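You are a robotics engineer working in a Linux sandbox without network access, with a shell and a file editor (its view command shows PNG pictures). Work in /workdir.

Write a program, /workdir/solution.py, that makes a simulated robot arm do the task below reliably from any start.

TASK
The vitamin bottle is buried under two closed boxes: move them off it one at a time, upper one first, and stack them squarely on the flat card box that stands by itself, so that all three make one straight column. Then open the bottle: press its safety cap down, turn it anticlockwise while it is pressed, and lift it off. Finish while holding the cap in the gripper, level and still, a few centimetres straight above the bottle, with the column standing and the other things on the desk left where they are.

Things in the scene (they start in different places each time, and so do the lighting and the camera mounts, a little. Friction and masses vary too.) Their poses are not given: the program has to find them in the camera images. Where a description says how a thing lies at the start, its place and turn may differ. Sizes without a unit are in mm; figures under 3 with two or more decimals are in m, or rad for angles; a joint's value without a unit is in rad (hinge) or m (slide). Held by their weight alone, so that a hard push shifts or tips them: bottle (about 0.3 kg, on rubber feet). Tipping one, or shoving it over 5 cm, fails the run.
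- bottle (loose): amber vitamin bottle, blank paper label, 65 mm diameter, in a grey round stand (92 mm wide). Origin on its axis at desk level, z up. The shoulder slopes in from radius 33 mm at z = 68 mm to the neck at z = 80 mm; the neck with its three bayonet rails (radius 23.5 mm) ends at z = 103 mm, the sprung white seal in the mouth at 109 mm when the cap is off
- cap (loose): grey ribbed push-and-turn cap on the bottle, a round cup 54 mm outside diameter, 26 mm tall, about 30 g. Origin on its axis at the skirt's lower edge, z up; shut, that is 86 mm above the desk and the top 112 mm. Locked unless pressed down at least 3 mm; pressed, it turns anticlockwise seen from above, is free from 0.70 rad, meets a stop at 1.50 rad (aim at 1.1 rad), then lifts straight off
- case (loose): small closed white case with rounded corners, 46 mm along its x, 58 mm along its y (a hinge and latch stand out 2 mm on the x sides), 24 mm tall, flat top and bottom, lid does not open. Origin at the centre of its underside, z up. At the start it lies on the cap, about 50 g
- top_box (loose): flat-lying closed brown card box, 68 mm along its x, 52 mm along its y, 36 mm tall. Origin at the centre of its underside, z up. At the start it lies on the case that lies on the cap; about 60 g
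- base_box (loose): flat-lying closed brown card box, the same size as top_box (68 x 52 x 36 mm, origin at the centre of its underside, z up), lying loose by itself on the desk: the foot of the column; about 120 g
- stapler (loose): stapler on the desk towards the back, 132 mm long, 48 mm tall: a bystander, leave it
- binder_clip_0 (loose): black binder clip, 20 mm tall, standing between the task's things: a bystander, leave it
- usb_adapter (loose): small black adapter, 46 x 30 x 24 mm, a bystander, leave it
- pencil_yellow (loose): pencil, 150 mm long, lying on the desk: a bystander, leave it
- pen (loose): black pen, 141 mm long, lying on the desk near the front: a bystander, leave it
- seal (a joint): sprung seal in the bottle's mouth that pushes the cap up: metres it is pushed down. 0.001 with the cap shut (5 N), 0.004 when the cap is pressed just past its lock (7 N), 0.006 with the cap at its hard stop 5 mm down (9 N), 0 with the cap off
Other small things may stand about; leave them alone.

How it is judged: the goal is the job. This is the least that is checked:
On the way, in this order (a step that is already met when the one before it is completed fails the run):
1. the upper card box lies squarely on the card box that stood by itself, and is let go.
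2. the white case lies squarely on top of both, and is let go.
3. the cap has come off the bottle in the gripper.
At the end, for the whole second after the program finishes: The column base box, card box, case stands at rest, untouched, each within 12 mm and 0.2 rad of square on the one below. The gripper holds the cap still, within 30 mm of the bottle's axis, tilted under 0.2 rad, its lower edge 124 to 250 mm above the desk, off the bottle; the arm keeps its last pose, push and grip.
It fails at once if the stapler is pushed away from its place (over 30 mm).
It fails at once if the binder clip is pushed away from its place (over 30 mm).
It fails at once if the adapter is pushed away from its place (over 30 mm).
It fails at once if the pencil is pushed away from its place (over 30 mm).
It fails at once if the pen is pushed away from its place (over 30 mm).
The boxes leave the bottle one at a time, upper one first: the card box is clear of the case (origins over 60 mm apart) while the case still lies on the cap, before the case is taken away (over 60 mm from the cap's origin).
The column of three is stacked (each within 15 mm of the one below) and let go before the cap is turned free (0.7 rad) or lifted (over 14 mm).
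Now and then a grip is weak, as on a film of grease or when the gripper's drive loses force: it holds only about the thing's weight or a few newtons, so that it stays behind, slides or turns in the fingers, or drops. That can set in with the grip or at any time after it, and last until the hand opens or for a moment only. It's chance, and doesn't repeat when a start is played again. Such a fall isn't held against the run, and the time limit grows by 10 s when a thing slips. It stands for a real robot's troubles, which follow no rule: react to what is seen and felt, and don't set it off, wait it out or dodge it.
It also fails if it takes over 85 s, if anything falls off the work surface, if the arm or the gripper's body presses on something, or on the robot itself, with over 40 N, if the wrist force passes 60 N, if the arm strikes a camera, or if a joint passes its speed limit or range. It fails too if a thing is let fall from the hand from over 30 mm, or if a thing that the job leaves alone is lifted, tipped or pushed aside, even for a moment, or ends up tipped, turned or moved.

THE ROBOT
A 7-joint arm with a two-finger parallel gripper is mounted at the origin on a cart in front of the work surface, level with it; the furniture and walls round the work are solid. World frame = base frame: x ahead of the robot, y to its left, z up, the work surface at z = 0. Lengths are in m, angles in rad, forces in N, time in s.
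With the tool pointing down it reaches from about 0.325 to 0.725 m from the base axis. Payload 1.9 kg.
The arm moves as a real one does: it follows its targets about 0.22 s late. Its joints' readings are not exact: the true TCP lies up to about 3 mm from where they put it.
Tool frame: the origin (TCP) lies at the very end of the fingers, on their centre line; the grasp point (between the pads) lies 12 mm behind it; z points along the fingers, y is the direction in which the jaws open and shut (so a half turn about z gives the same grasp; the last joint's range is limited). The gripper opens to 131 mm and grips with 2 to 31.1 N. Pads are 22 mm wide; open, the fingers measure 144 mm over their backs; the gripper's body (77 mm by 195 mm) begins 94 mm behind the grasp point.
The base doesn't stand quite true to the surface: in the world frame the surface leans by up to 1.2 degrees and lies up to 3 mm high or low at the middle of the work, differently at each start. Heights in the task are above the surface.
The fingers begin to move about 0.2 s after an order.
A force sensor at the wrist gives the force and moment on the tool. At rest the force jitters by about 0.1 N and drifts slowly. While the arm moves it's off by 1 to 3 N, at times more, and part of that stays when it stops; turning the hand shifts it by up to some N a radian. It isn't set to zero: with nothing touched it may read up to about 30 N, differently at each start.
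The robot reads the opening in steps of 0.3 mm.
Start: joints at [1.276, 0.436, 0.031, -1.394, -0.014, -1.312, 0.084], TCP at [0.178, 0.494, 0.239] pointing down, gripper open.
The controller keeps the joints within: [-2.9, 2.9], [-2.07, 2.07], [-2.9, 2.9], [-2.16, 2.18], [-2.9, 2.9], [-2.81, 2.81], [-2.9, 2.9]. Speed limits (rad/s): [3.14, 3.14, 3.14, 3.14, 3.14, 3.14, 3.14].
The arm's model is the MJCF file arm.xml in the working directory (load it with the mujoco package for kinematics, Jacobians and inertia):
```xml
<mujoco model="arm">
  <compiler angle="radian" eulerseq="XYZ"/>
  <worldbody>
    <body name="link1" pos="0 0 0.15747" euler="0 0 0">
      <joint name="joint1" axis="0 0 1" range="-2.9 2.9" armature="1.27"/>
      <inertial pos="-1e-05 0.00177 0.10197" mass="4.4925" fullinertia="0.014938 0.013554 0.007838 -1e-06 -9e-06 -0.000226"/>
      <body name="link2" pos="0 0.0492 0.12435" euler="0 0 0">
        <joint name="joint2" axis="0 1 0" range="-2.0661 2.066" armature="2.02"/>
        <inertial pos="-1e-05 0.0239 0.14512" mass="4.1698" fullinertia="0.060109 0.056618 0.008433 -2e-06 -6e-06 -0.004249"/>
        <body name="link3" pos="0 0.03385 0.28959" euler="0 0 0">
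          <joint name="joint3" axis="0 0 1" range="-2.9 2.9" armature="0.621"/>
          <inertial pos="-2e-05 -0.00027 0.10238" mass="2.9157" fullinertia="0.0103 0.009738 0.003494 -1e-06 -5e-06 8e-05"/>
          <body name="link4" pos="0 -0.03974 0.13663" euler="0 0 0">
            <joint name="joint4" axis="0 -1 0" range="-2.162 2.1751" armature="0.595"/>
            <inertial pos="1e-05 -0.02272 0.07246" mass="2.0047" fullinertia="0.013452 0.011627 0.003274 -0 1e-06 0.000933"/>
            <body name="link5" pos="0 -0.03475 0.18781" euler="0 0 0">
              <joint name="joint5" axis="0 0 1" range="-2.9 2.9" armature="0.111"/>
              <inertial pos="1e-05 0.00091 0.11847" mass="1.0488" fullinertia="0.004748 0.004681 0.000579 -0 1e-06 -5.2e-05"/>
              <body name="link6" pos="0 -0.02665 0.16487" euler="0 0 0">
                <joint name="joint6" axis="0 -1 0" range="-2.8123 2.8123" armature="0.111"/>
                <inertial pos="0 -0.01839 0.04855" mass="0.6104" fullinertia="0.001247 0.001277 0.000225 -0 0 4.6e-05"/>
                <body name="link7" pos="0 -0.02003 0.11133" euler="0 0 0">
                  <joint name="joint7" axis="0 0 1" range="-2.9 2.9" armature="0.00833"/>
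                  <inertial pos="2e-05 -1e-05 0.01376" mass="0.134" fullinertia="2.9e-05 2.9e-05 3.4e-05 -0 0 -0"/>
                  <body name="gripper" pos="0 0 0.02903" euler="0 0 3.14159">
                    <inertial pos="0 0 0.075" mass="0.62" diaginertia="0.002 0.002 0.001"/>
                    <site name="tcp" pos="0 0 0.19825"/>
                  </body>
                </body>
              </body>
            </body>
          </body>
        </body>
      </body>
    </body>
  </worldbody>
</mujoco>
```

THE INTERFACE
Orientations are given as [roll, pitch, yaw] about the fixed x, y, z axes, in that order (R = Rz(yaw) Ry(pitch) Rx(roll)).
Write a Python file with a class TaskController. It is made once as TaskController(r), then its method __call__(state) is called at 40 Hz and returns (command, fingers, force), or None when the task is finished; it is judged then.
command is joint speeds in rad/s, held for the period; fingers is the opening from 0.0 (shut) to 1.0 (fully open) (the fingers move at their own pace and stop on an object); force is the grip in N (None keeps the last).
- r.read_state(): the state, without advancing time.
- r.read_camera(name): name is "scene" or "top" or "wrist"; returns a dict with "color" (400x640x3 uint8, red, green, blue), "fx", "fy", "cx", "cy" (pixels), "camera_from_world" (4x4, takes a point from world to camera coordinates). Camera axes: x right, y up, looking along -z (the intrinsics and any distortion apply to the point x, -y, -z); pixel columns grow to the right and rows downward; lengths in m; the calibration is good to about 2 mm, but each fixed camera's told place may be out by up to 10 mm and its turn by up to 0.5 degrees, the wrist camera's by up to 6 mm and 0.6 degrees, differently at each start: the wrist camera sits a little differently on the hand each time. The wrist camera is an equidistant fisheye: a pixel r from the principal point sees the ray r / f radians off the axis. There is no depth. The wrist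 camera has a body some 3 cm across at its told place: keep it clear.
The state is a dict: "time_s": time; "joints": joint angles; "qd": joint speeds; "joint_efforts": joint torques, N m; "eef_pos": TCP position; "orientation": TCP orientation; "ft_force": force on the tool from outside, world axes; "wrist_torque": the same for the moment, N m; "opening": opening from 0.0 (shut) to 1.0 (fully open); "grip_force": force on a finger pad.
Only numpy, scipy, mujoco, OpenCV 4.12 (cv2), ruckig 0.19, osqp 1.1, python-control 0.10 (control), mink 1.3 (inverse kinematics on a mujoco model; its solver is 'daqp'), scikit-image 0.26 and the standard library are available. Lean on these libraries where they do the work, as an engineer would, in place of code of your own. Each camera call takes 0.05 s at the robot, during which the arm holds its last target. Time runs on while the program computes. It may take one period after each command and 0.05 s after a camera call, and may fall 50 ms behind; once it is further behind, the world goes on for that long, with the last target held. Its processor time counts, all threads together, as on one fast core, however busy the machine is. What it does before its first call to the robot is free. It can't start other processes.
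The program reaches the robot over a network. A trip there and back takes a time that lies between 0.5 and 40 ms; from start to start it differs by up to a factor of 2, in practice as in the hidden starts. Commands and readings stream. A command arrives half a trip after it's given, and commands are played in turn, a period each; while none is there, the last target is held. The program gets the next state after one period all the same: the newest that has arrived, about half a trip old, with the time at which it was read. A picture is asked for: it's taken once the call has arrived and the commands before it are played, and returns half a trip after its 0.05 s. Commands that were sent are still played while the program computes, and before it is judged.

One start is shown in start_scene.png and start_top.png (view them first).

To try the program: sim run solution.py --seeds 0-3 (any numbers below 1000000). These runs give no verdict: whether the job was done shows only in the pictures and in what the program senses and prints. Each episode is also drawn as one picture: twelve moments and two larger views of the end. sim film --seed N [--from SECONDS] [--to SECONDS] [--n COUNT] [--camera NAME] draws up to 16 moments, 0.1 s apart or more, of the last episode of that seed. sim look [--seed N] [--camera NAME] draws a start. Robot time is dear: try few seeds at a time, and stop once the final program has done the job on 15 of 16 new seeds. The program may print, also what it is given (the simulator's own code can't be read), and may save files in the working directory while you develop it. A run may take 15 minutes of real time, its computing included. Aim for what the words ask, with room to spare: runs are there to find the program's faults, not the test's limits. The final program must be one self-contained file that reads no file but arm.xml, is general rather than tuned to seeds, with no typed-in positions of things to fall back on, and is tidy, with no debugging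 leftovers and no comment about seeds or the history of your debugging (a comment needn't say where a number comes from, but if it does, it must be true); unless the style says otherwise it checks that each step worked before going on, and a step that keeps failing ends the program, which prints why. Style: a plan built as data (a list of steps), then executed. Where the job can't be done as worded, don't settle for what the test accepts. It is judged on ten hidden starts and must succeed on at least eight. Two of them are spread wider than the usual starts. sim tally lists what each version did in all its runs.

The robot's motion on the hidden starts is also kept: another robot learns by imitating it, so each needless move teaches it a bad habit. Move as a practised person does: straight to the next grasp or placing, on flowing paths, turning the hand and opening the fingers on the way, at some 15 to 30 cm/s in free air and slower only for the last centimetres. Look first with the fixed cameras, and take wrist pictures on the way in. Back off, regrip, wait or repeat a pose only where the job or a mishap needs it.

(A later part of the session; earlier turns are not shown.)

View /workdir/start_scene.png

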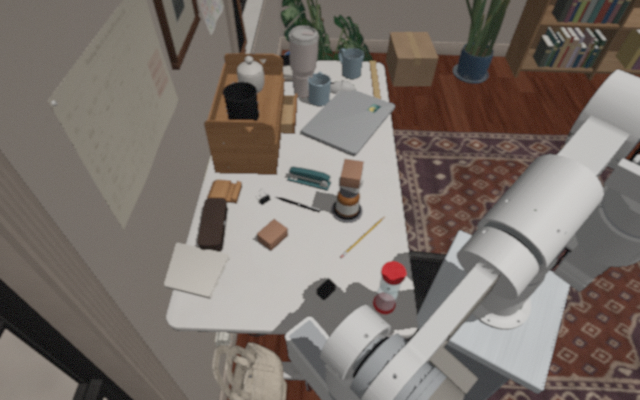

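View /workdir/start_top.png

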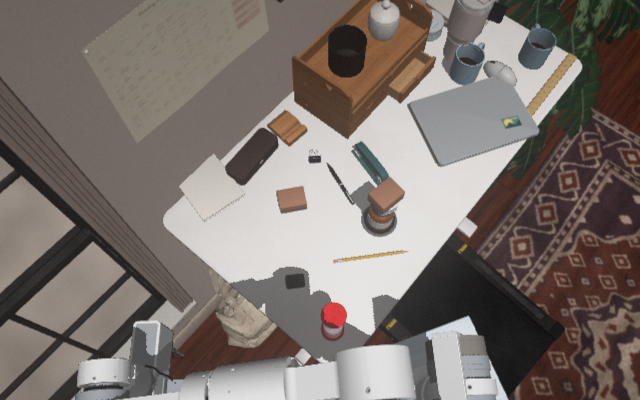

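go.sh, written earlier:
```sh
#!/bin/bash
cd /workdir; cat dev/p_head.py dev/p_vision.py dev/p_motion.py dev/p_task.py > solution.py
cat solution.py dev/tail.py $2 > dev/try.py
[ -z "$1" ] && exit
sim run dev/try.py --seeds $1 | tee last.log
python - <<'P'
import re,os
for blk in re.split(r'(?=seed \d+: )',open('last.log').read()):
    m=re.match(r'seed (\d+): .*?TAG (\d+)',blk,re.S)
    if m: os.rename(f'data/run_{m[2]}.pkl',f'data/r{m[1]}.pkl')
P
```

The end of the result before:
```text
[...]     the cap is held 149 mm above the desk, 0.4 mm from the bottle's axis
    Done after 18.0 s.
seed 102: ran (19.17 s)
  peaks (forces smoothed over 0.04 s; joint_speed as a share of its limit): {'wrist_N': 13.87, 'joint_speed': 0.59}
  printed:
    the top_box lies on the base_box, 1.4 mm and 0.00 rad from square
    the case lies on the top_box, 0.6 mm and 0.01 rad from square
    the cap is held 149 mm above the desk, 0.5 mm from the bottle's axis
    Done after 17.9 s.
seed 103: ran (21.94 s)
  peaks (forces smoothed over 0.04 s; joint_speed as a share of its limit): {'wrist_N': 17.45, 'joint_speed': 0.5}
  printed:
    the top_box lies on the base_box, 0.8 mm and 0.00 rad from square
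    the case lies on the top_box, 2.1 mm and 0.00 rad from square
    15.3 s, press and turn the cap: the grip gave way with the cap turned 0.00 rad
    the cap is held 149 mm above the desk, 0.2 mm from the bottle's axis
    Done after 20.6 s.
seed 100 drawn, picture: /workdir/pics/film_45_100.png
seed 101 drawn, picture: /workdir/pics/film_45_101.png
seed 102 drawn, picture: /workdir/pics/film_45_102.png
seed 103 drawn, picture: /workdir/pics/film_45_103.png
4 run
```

```bash
cd /workdir && cat > dev/ends.py <<'P'
import sys,glob,cv2,numpy as np,os
rows=[]
for s in sys.argv[1:]:
    f=max(glob.glob(f'pics/film_*_{s}.png'),key=os.path.getmtime); im=cv2.imread(f)
    last=cv2.resize(im[450:675,900:1200],(600,450)); r=np.hstack([last,im[675:]]); cv2.putText(r,s,(10,60),0,1.2,(0,255,0),3); rows.append(r)
cv2.imwrite('m.png',np.vstack(rows))
P
python dev/ends.py 100 101 102 103
```

View /workdir/m.png

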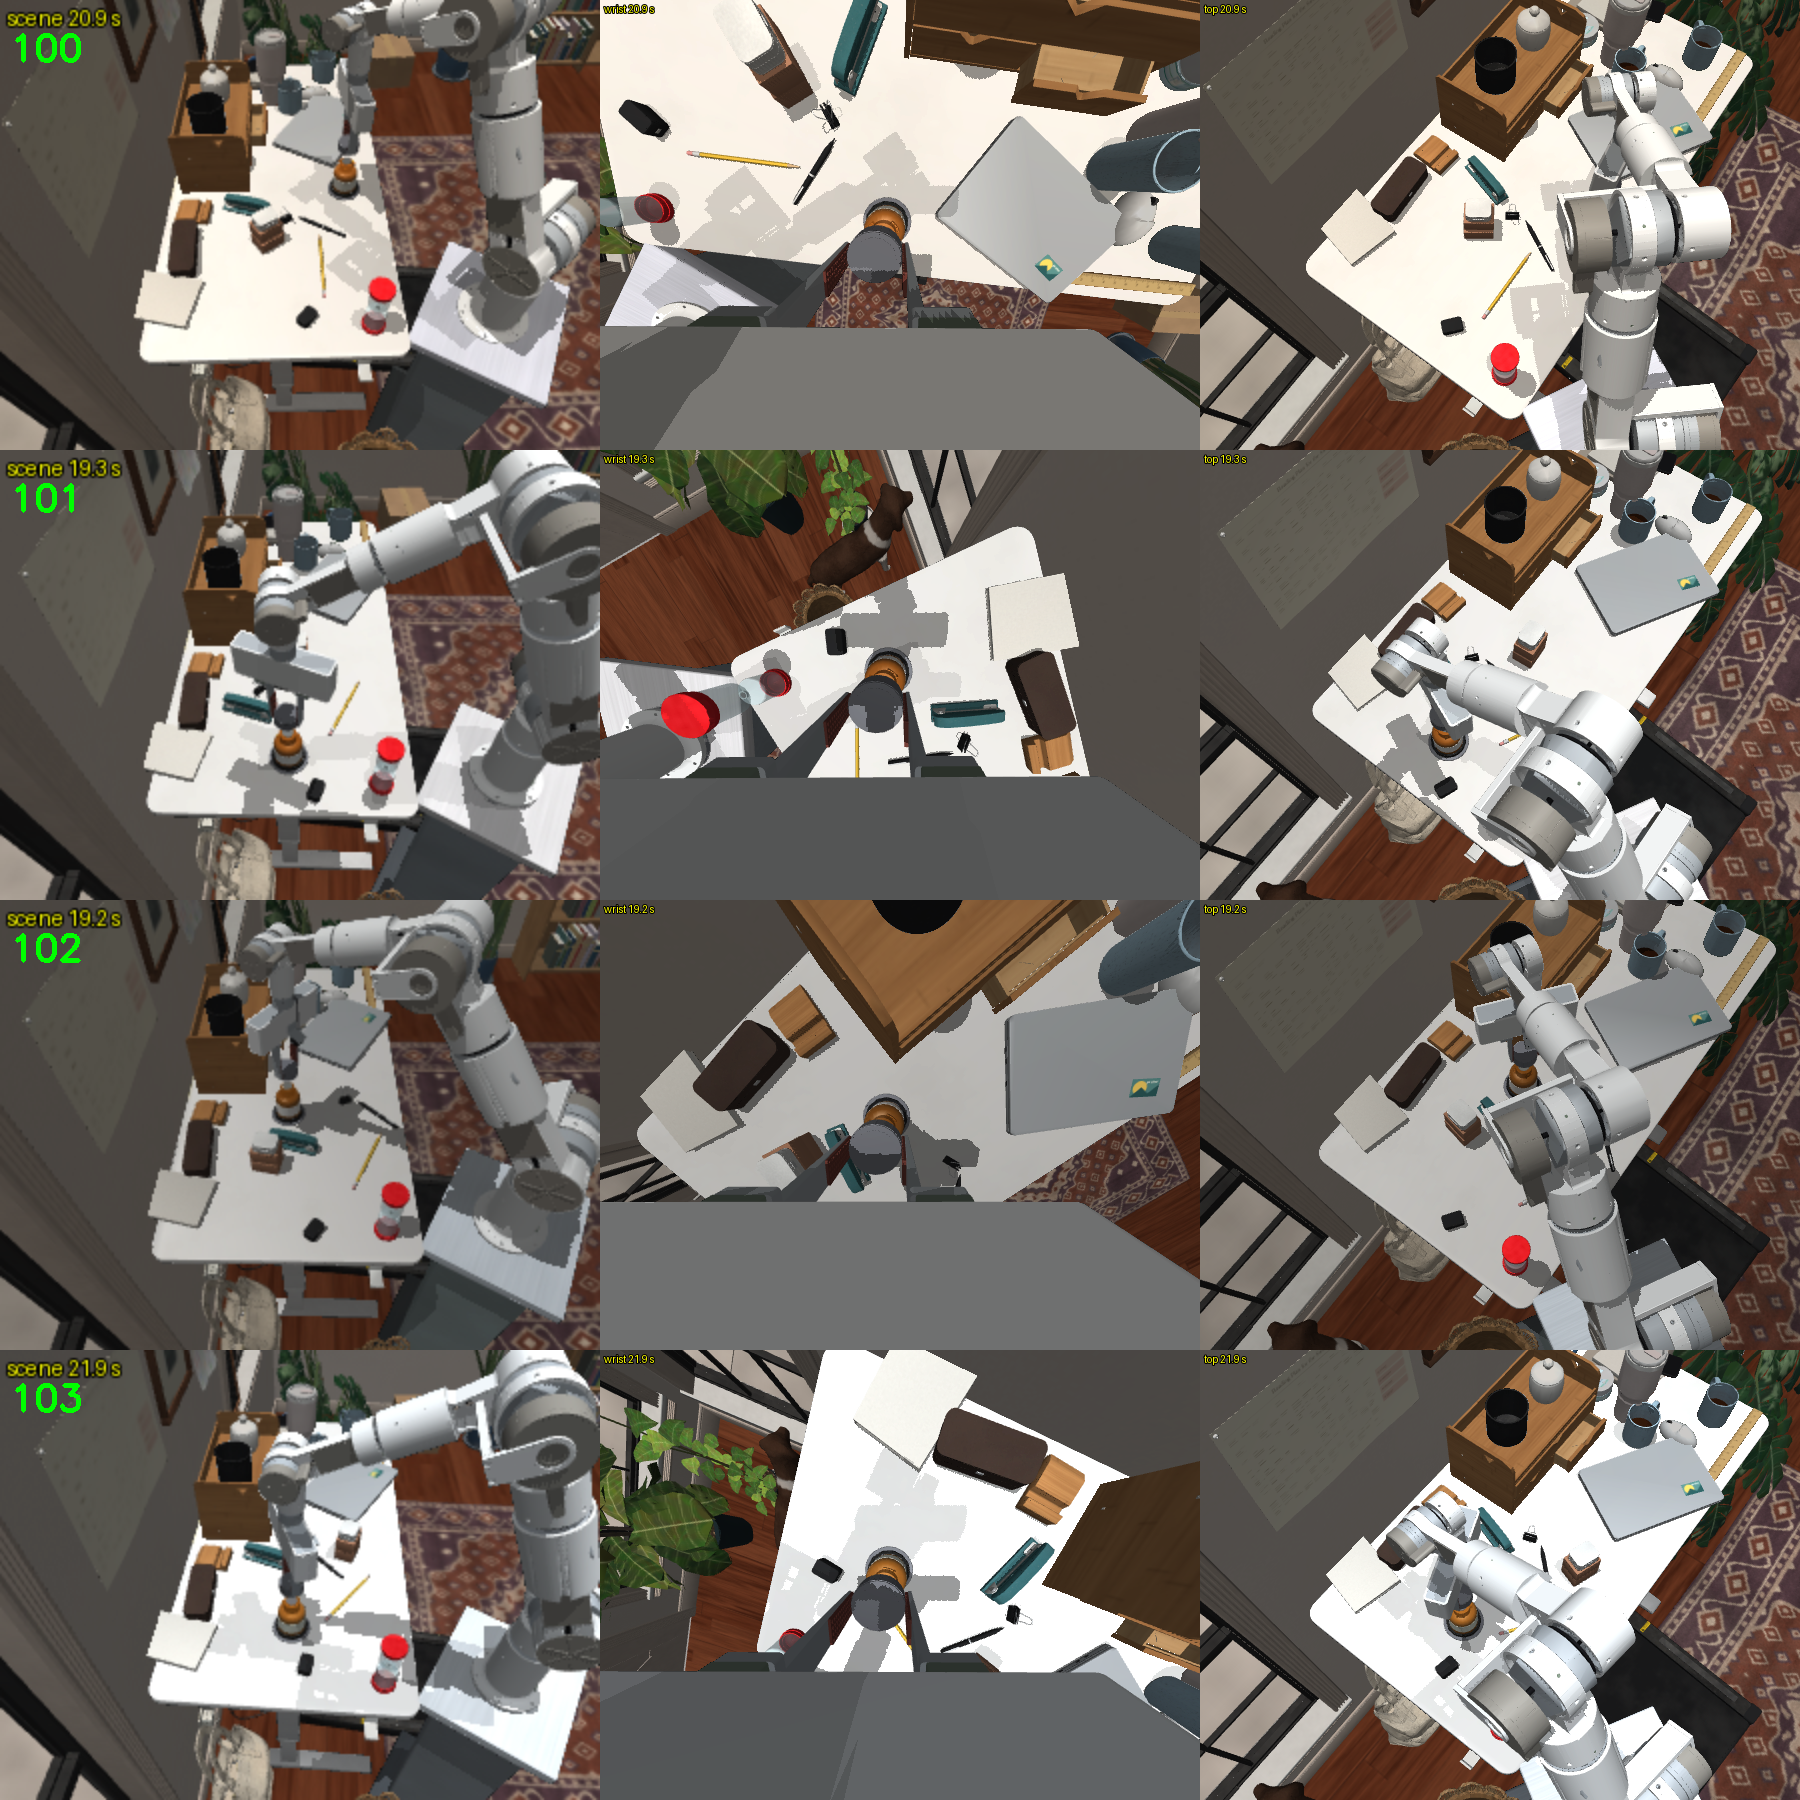

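```bash
cd /workdir && sim run solution.py --seeds 104-107; python dev/ends.py 104 105 106 107
```

View /workdir/m.png

```text
seed 104: ran (19.72 s)
  peaks (forces smoothed over 0.04 s; joint_speed as a share of its limit): {'wrist_N': 17.22, 'joint_speed': 0.55}
  printed:
    the top_box lies on the base_box, 1.1 mm and 0.00 rad from square
    the case lies on the top_box, 0.5 mm and 0.00 rad from square
    the cap is held 149 mm above the desk, 0.5 mm from the bottle's axis
    Done after 18.4 s.
seed 105: ran (19.42 s)
  peaks (forces smoothed over 0.04 s; joint_speed as a share of its limit): {'wrist_N': 16.75, 'joint_speed': 0.5}
  printed:
    the top_box lies on the base_box, 1.5 mm and 0.00 rad from square
    the case lies on the top_box, 0.6 mm and 0.00 rad from square
    the cap is held 150 mm above the desk, 0.5 mm from the bottle's axis
    Done after 18.1 s.
seed 106: ran (22.74 s)
  peaks (forces smoothed over 0.04 s; joint_speed as a share of its limit): {'wrist_N': 15.11, 'joint_speed': 0.56}
  printed:
    the top_box lies on the base_box, 1.7 mm and 0.00 rad from square
    10.4 s, stack the case: the grip went weak at lift-off
    the case lies on the top_box, 1.0 mm and 0.00 rad from square
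    the cap is held 149 mm above the desk, 1.4 mm from the bottle's axis
    Done after 21.4 s.
seed 107: ran (20.68 s)
  peaks (forces smoothed over 0.04 s; joint_speed as a share of its limit): {'wrist_N': 16.23, 'joint_speed': 0.5}
  printed:
    the top_box lies on the base_box, 1.4 mm and 0.00 rad from square
    the case lies on the top_box, 1.1 mm and 0.00 rad from square
    the cap is held 150 mm above the desk, 0.4 mm from the bottle's axis
    Done after 19.4 s.
seed 104 drawn, picture: /workdir/pics/film_49_104.png
seed 105 drawn, picture: /workdir/pics/film_49_105.png
seed 106 drawn, picture: /workdir/pics/film_49_106.png
seed 107 drawn, picture: /workdir/pics/film_49_107.png
4 run
```

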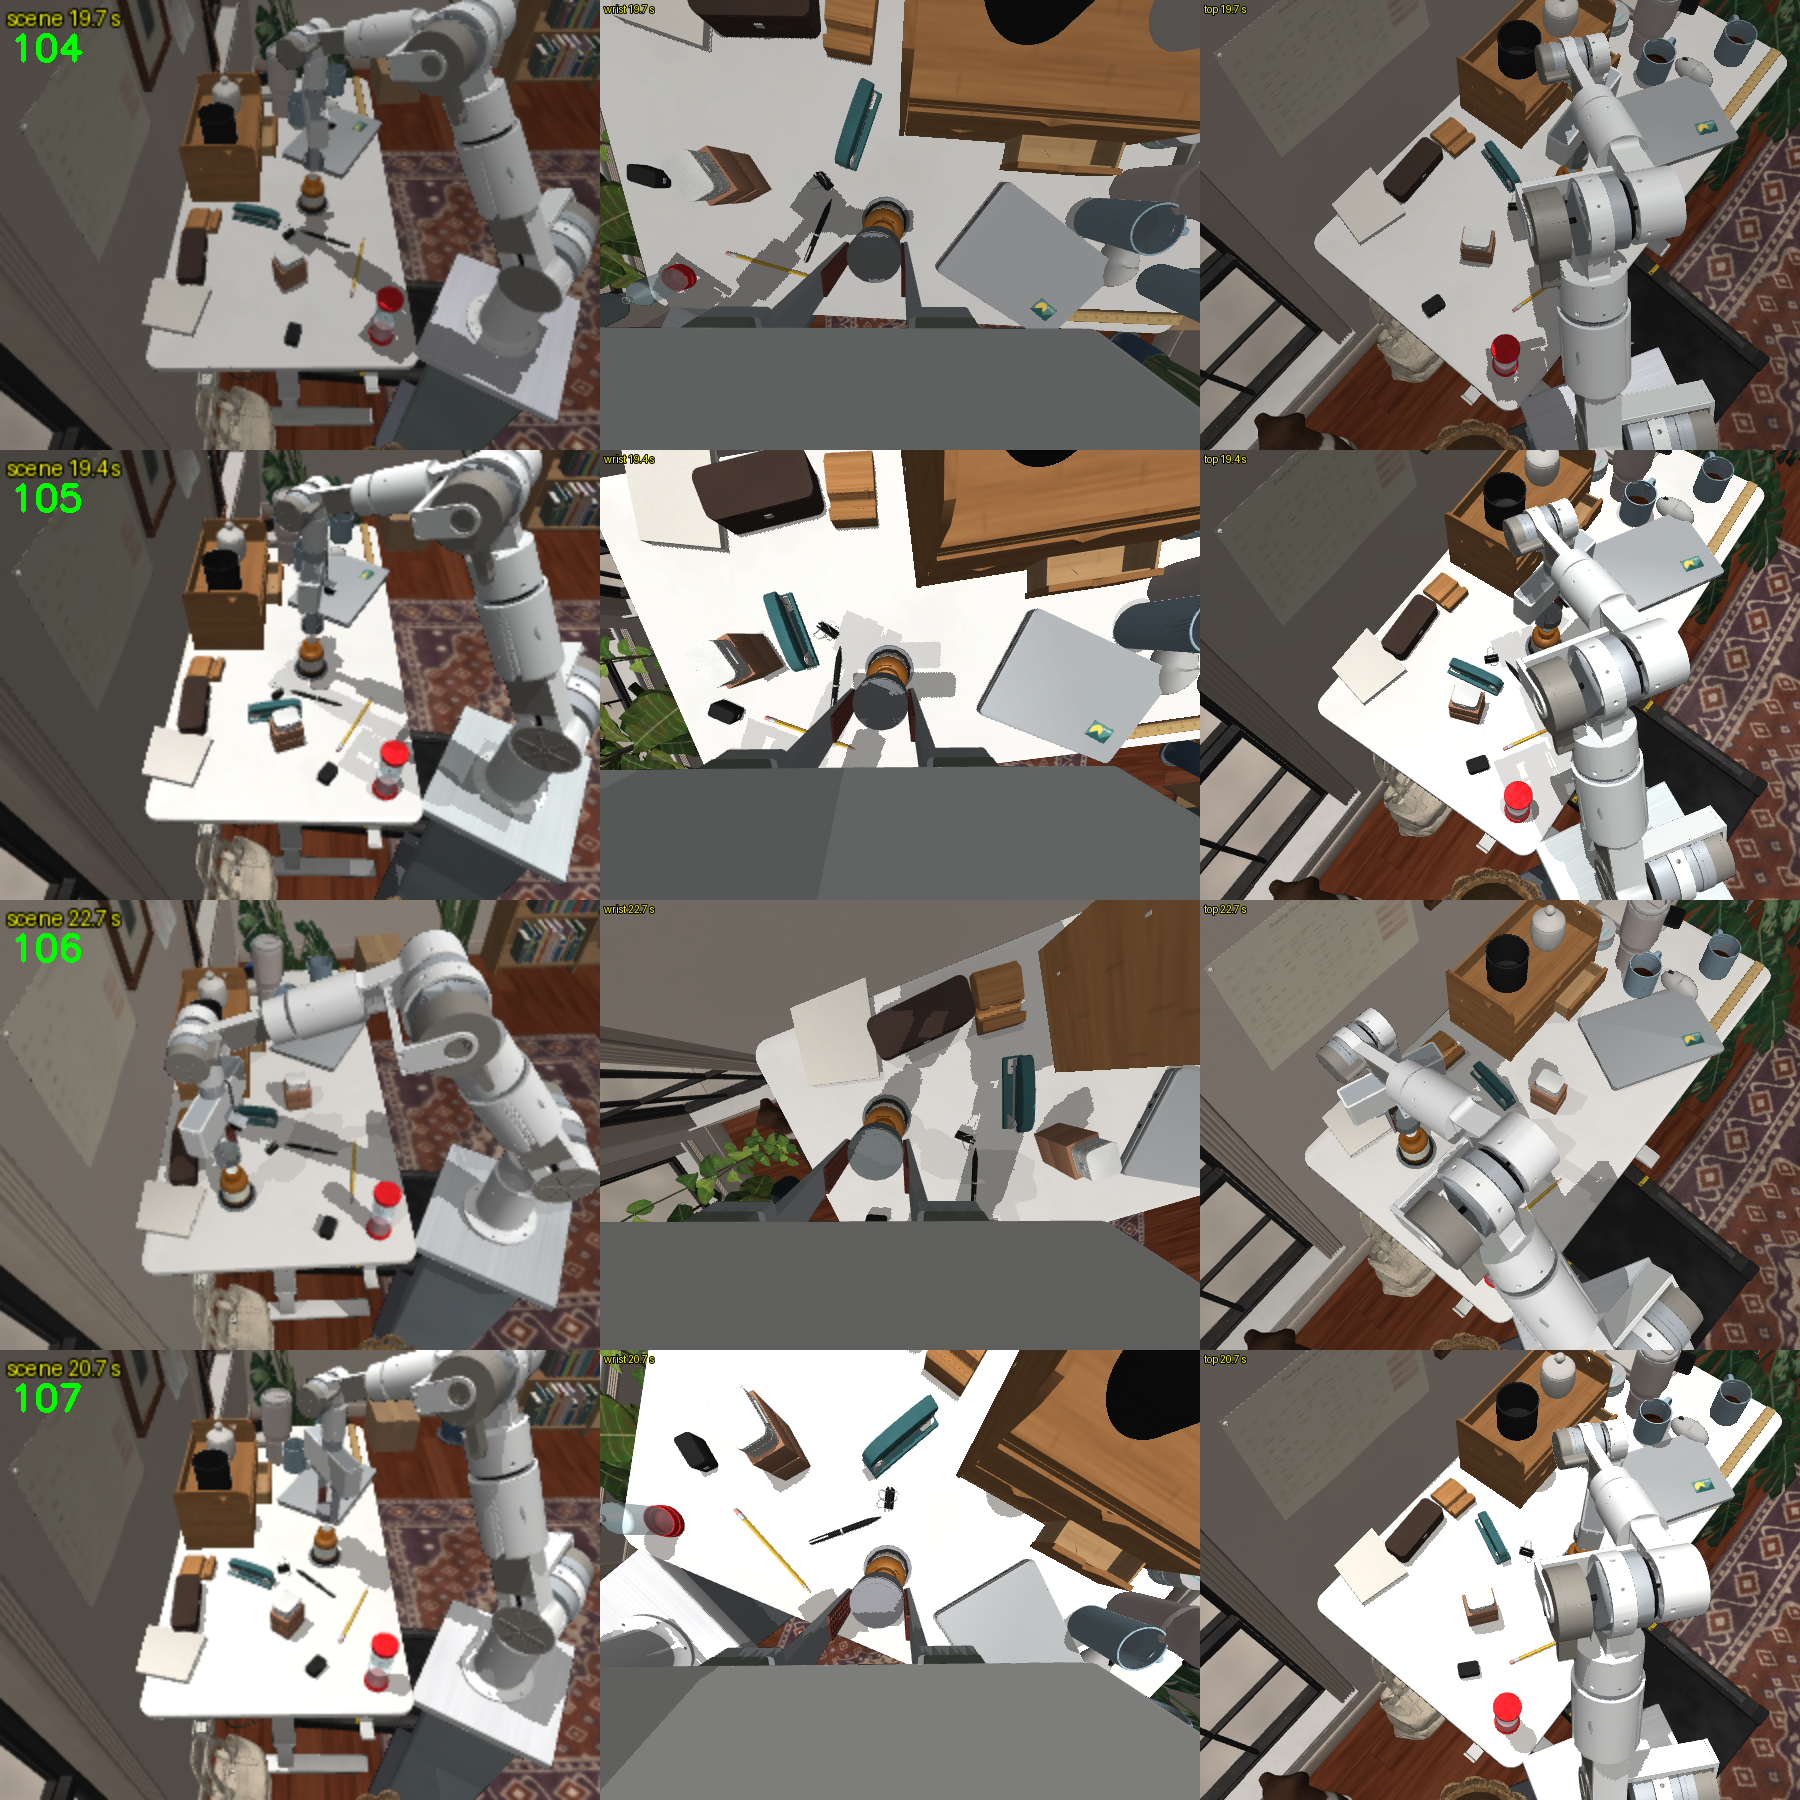

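```bash
cd /workdir && sim run solution.py --seeds 108-111; python dev/ends.py 108 109 110 111
```

View /workdir/m.png

```text
seed 108: ran (19.81 s)
  peaks (forces smoothed over 0.04 s; joint_speed as a share of its limit): {'wrist_N': 15.23, 'joint_speed': 0.61}
  printed:
    the top_box lies on the base_box, 0.7 mm and 0.00 rad from square
    the case lies on the top_box, 1.2 mm and 0.05 rad from square
    the cap is held 149 mm above the desk, 0.3 mm from the bottle's axis
    Done after 18.5 s.
seed 109: ran (20.15 s)
  peaks (forces smoothed over 0.04 s; joint_speed as a share of its limit): {'wrist_N': 16.81, 'joint_speed': 0.5}
  printed:
    the top_box lies on the base_box, 1.2 mm and 0.01 rad from square
    the case lies on the top_box, 2.8 mm and 0.01 rad from square
    14.1 s, press and turn the cap: the grip gave way with the cap turned 0.00 rad
    the cap is held 150 mm above the desk, 0.4 mm from the bottle's axis
    Done after 18.8 s.
seed 110: ran (21.52 s)
  peaks (forces smoothed over 0.04 s; joint_speed as a share of its limit): {'wrist_N': 17.69, 'joint_speed': 0.5}
  printed:
    the top_box lies on the base_box, 2.3 mm and 0.00 rad from square
    the case lies on the top_box, 2.3 mm and 0.01 rad from square
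    15.5 s, press and turn the cap: the grip gave way with the cap turned 0.00 rad
    the cap is held 149 mm above the desk, 0.4 mm from the bottle's axis
    Done after 20.2 s.
seed 111: ran (19.59 s)
  peaks (forces smoothed over 0.04 s; joint_speed as a share of its limit): {'wrist_N': 18.39, 'joint_speed': 0.64}
  printed:
    the top_box lies on the base_box, 1.6 mm and 0.01 rad from square
    the case lies on the top_box, 1.2 mm and 0.00 rad from square
    the cap is held 150 mm above the desk, 0.6 mm from the bottle's axis
    Done after 18.3 s.
seed 108 drawn, picture: /workdir/pics/film_53_108.png
seed 109 drawn, picture: /workdir/pics/film_53_109.png
seed 110 drawn, picture: /workdir/pics/film_53_110.png
seed 111 drawn, picture: /workdir/pics/film_53_111.png
4 run
```

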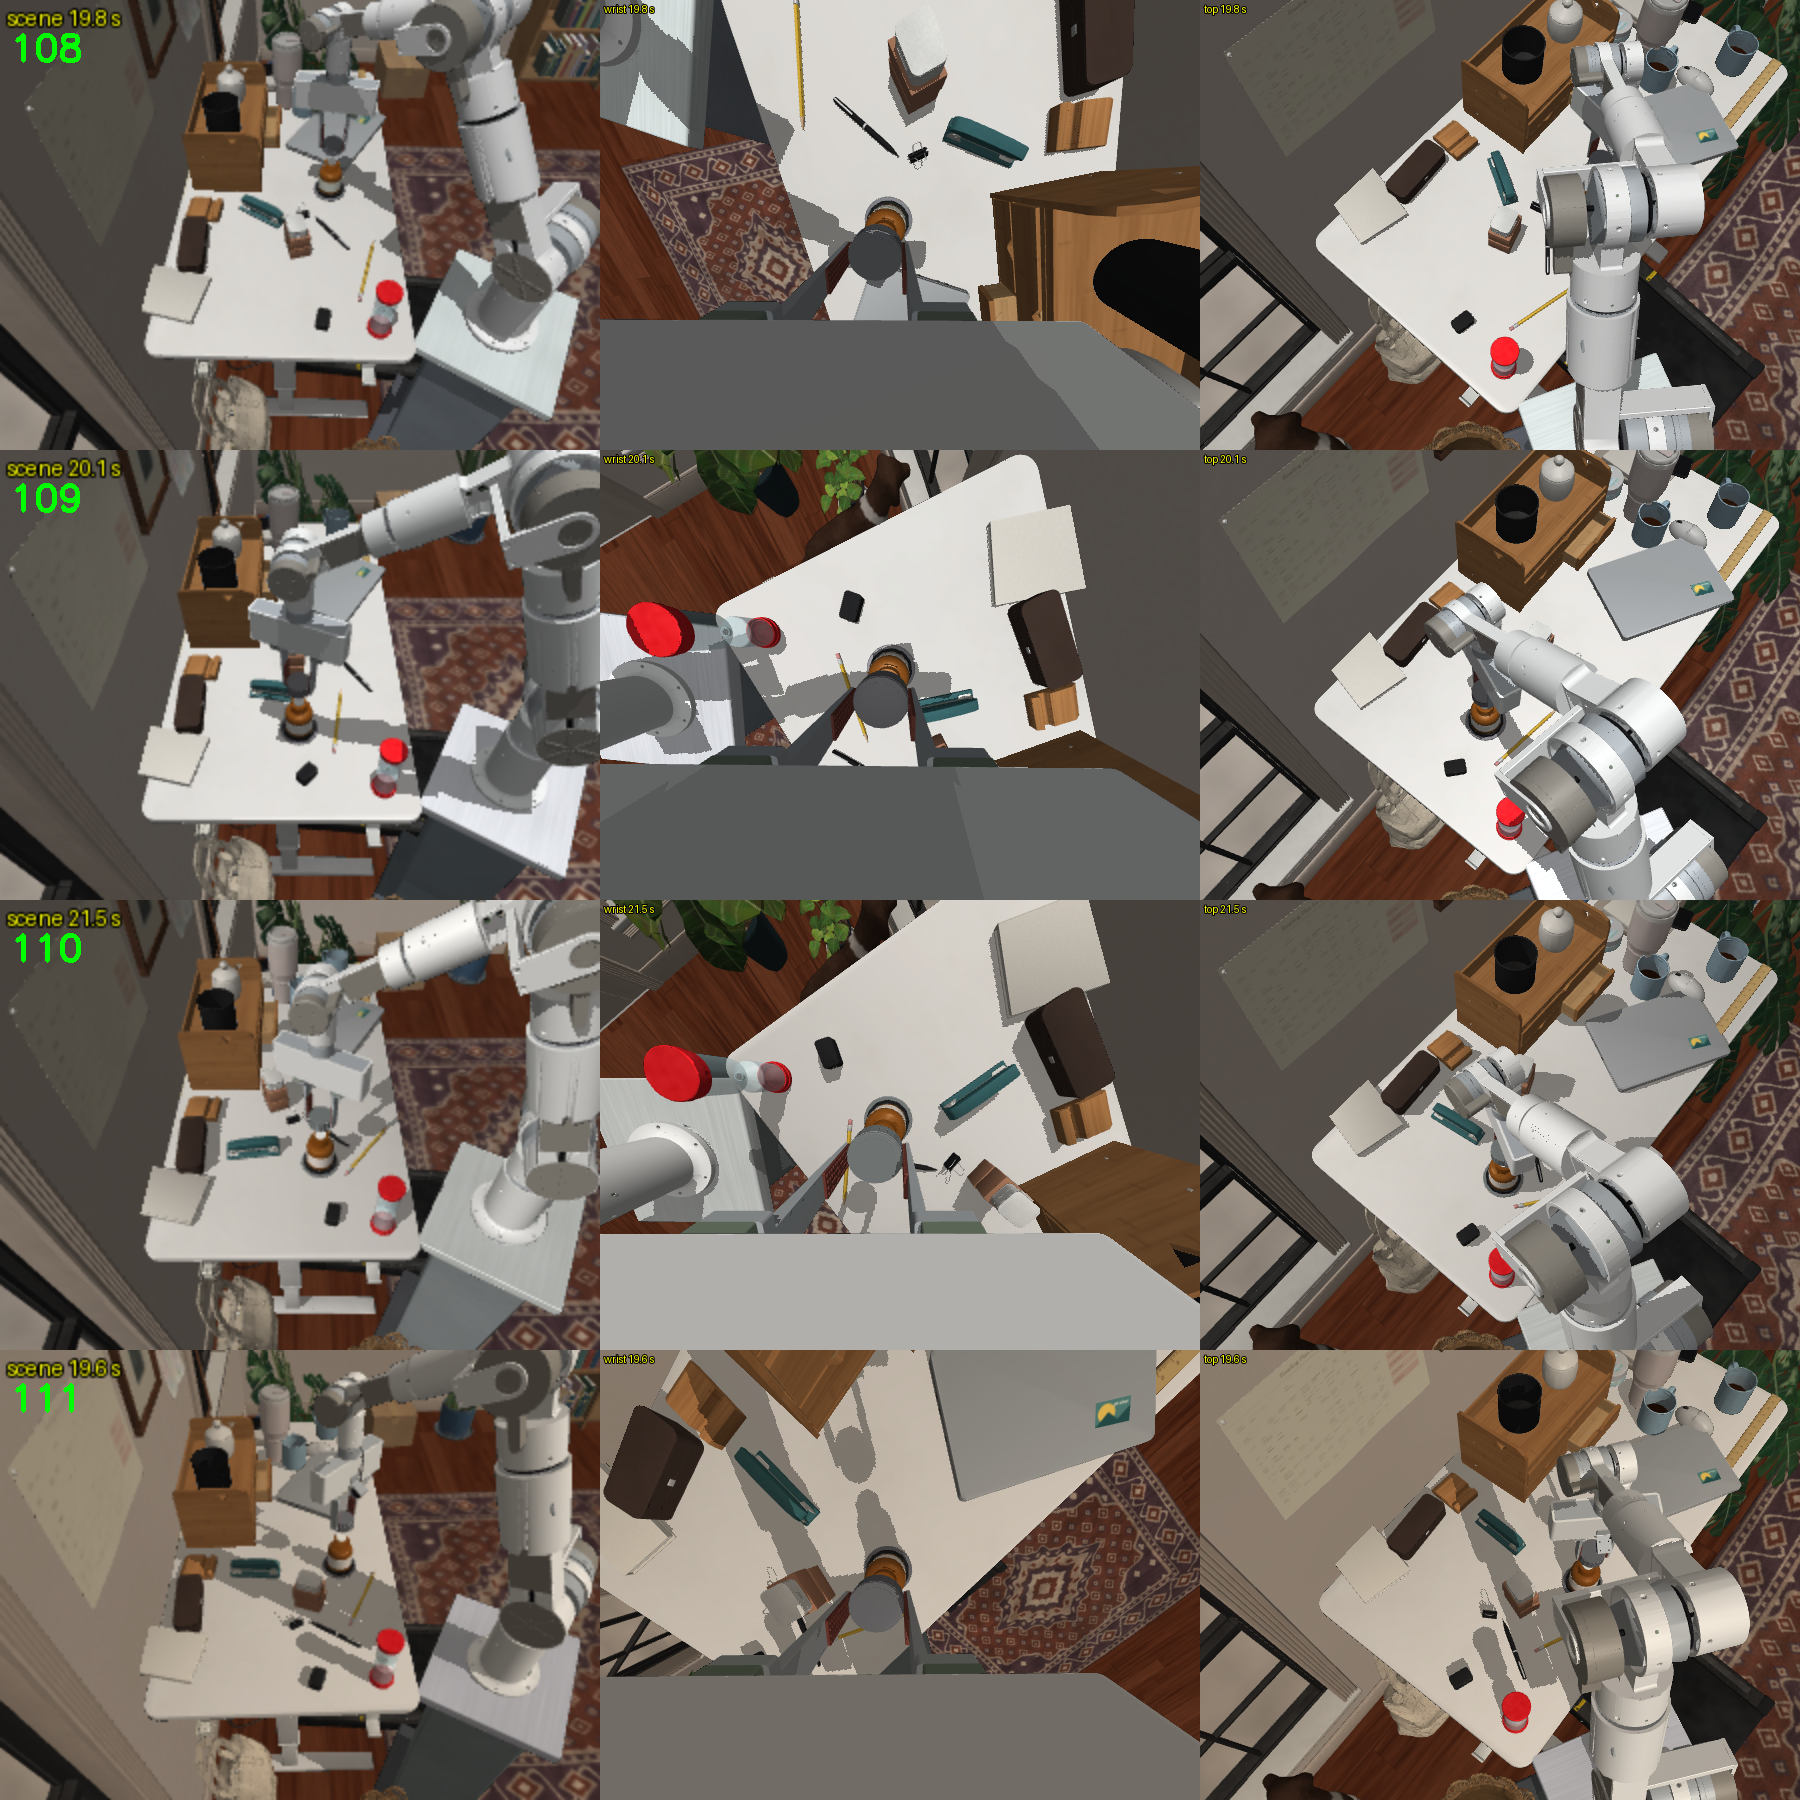

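```bash
cd /workdir && sim film --seed 109 --from 11.5 --to 20 --n 8 --camera wrist; dev/go.sh 109-110 | grep -v "ok=True"; md5sum solution.py
```

```text
picture: /workdir/pics/part_1_109.png
seed 109: ran (18.63 s)
  peaks (forces smoothed over 0.04 s; joint_speed as a share of its limit): {'wrist_N': 17.84, 'joint_speed': 0.5}
  printed:
    the top_box lies on the base_box, 1.2 mm and 0.01 rad from square
    the case lies on the top_box, 2.8 mm and 0.01 rad from square
    the cap is held 150 mm above the desk, 0.4 mm from the bottle's axis
    Done after 17.3 s.
    mount [-5.4 -1.5  0.3] True
    TAG 704866
seed 110: ran (20.05 s)
  peaks (forces smoothed over 0.04 s; joint_speed as a share of its limit): {'wrist_N': 20.9, 'joint_speed': 0.5}
  printed:
    the top_box lies on the base_box, 2.3 mm and 0.00 rad from square
    the case lies on the top_box, 2.3 mm and 0.01 rad from square
    the cap is held 149 mm above the desk, 0.6 mm from the bottle's axis
    Done after 18.7 s.
    mount [-0.4  3.3 -0.6] True
    TAG 207577
seed 109 drawn, picture: /workdir/pics/film_55_109.png
seed 110 drawn, picture: /workdir/pics/film_55_110.png
2 run
5135fd2f0f9a813eba6ce1b8a18a9a49  solution.py
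```

View /workdir/pics/part_1_109.png

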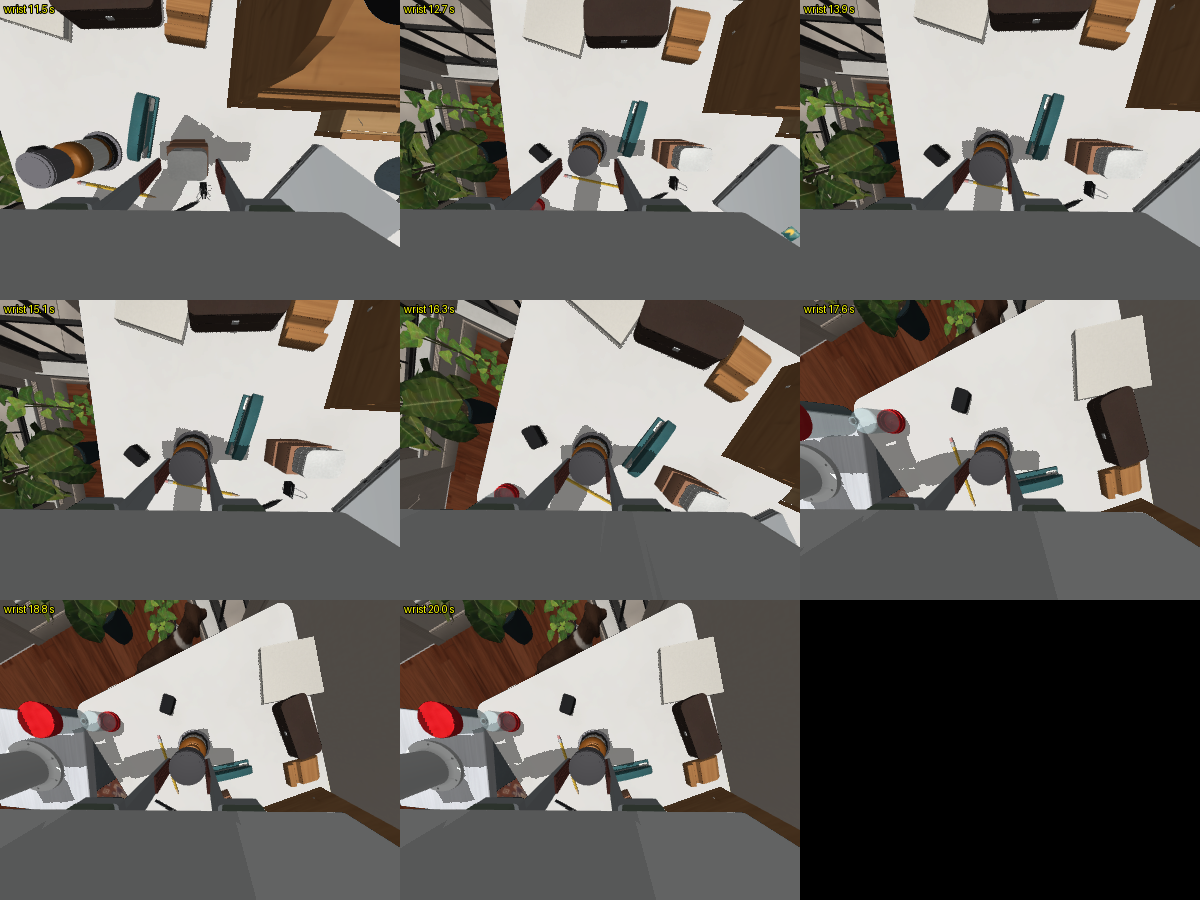

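```bash
cd /workdir && sim run solution.py --seeds 112-115; python dev/ends.py 112 113 114 115; sim tally | tail -4
```

View /workdir/m.png

```text
seed 112: ran (20.83 s)
  peaks (forces smoothed over 0.04 s; joint_speed as a share of its limit): {'wrist_N': 16.65, 'joint_speed': 0.5}
  printed:
    the top_box lies on the base_box, 0.9 mm and 0.01 rad from square
    the case lies on the top_box, 3.3 mm and 0.01 rad from square
    the cap is held 151 mm above the desk, 1.6 mm from the bottle's axis
    Done after 19.5 s.
seed 113: ran (23.53 s)
  peaks (forces smoothed over 0.04 s; joint_speed as a share of its limit): {'wrist_N': 15.38, 'joint_speed': 0.5}
  printed:
    4.6 s, stack the card box: the grip went weak at lift-off
    the top_box lies on the base_box, 0.8 mm and 0.00 rad from square
    11.5 s, stack the case: the grip went weak at lift-off
    the case lies on the top_box, 1.4 mm and 0.00 rad from square
    the cap is held 150 mm above the desk, 0.8 mm from the bottle's axis
    Done after 22.2 s.
seed 114: ran (18.05 s)
  peaks (forces smoothed over 0.04 s; joint_speed as a share of its limit): {'wrist_N': 19.05, 'joint_speed': 0.63}
  printed:
    the top_box lies on the base_box, 1.5 mm and 0.00 rad from square
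    the case lies on the top_box, 2.6 mm and 0.01 rad from square
    the cap is held 150 mm above the desk, 0.2 mm from the bottle's axis
    Done after 16.7 s.
seed 115: ran (20.66 s)
  peaks (forces smoothed over 0.04 s; joint_speed as a share of its limit): {'wrist_N': 19.99, 'joint_speed': 0.5}
  printed:
    the top_box lies on the base_box, 1.0 mm and 0.00 rad from square
    the case lies on the top_box, 2.9 mm and 0.00 rad from square
    the cap is held 150 mm above the desk, 0.5 mm from the bottle's axis
    Done after 19.3 s.
seed 112 drawn, picture: /workdir/pics/film_59_112.png
seed 113 drawn, picture: /workdir/pics/film_59_113.png
seed 114 drawn, picture: /workdir/pics/film_59_114.png
seed 115 drawn, picture: /workdir/pics/film_59_115.png
4 run
version 18, dev/try.py: 1 runs, on seeds 9; peak wrist force 17 N, highest fall 14 mm, largest shift of a thing to be left alone 0 mm
version 19, dev/try.py: 1 runs, on seeds 9; peak wrist force 16 N, highest fall 96 mm, largest shift of a thing to be left alone 0 mm
version 20, solution.py as it stands: 16 runs, on seeds 100-115; peak wrist force 20 N, highest fall 0 mm, largest shift of a thing to be left alone 0 mm
version 21, dev/try.py: 2 runs, on seeds 109-110; peak wrist force 21 N, highest fall 0 mm, largest shift of a thing to be left alone 0 mm
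```

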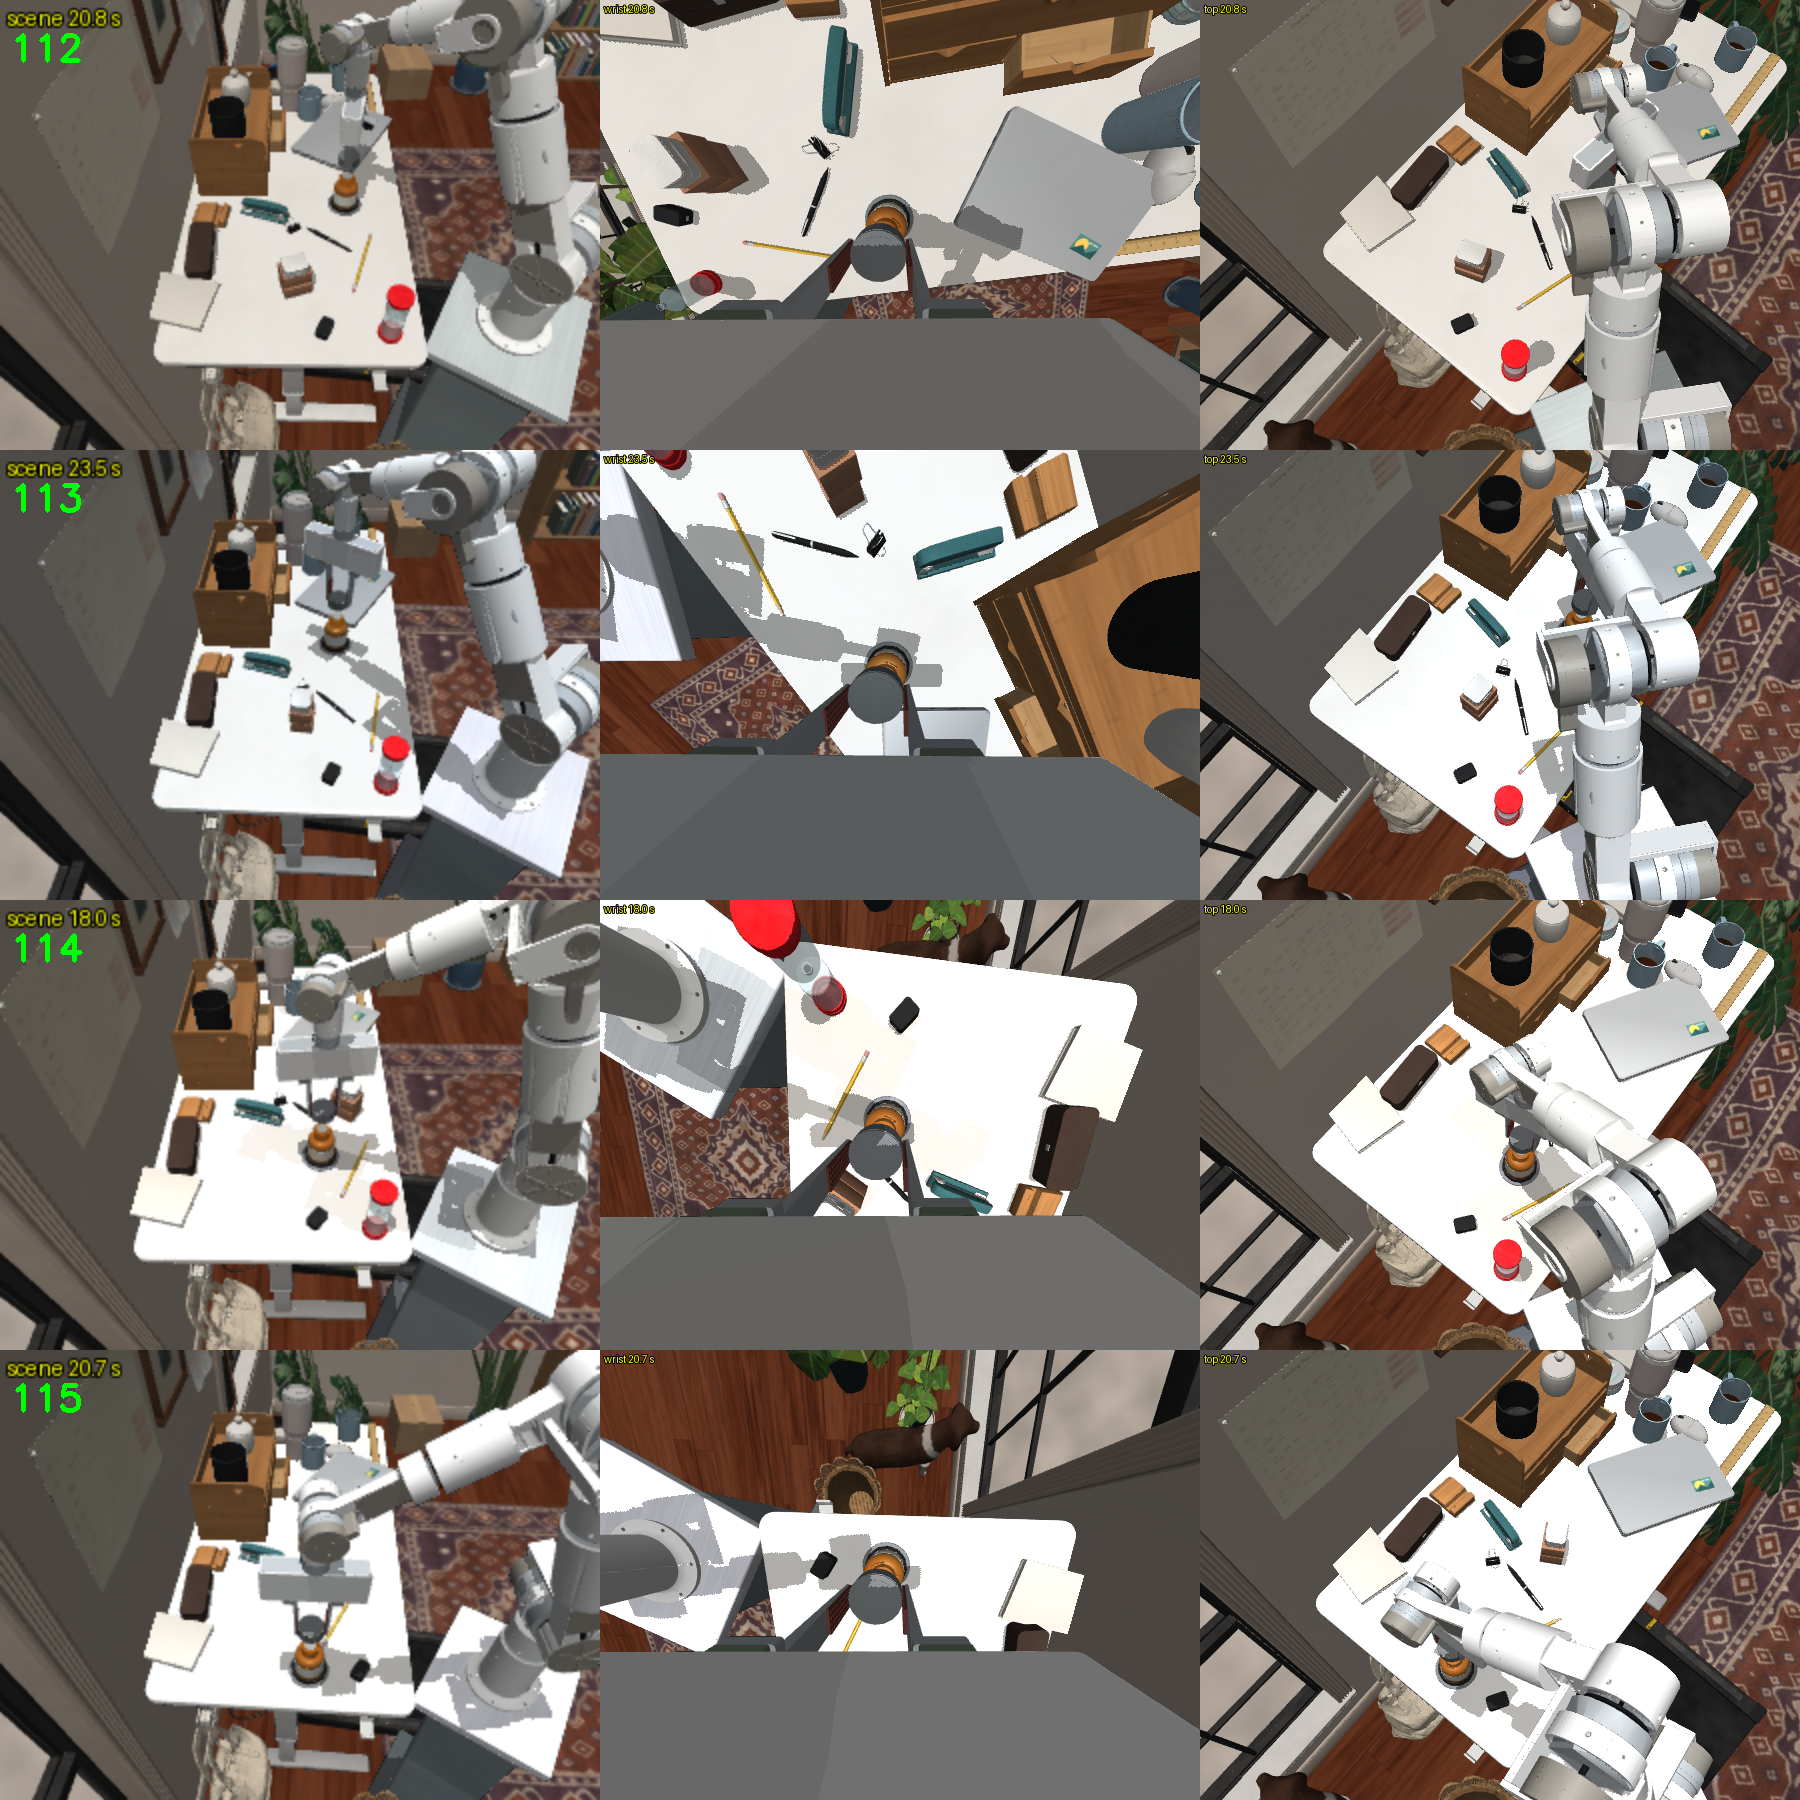

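```bash
cd /workdir && md5sum solution.py; wc -l solution.py; grep -n -i -E "seed|debug|todo|open\(|pickle" solution.py; python - <<'P'
import ast,re
s=open('solution.py').read(); t=ast.parse(s)
names=set()
for n in ast.walk(t):
    if isinstance(n,(ast.FunctionDef,ast.ClassDef)): names.add(n.name)
    if isinstance(n,ast.Name) and isinstance(n.ctx,ast.Store): names.add(n.id)
    if isinstance(n,ast.alias): names.add(n.asname or n.name)
print('used once:',[n for n in names if len(re.findall(r'\b'+n+r'\b',s))<2])
P
sim tally | cut -c1-170
```

```text
5135fd2f0f9a813eba6ce1b8a18a9a49  solution.py
1384 solution.py
978:        yield from self.fingers_open()
981:    def fingers_open(self):
1041:            yield from self.fingers_open()
used once: ['TaskController', '__call__']
versions 1-9: 27 runs
version 10, dev/try.py: 1 runs, on seeds 5; peak wrist force 15 N, highest fall 113 mm, largest shift of a thing to be left alone 20 mm
version 11, dev/try.py: 4 runs, on seeds 6-9; peak wrist force 19 N, highest fall 0 mm, largest shift of a thing to be left alone 0 mm
version 12, dev/try.py: 2 runs, on seeds 10-11; peak wrist force 15 N, highest fall 0 mm, largest shift of a thing to be left alone 0 mm
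version 13, dev/try.py: 1 runs, on seeds 5; peak wrist force 15 N, highest fall 108 mm, largest shift of a thing to be left alone 13 mm
version 14, dev/try.py: 1 runs, on seeds 2; peak wrist force 13 N, highest fall 87 mm, largest shift of a thing to be left alone 1 mm
version 15, dev/try.py: 1 runs, on seeds 2; peak wrist force 16 N, highest fall 87 mm, largest shift of a thing to be left alone 5 mm
version 16, dev/try.py: 1 runs, on seeds 9; peak wrist force 1 N, highest fall 96 mm, largest shift of a thing to be left alone 0 mm
version 17, dev/try.py: 1 runs, on seeds 9; peak wrist force 1 N, highest fall 96 mm, largest shift of a thing to be left alone 0 mm
version 18, dev/try.py: 1 runs, on seeds 9; peak wrist force 17 N, highest fall 14 mm, largest shift of a thing to be left alone 0 mm
version 19, dev/try.py: 1 runs, on seeds 9; peak wrist force 16 N, highest fall 96 mm, largest shift of a thing to be left alone 0 mm
version 20, solution.py as it stands: 16 runs, on seeds 100-115; peak wrist force 20 N, highest fall 0 mm, largest shift of a thing to be left alone 0 mm
version 21, dev/try.py: 2 runs, on seeds 109-110; peak wrist force 21 N, highest fall 0 mm, largest shift of a thing to be left alone 0 mm
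```

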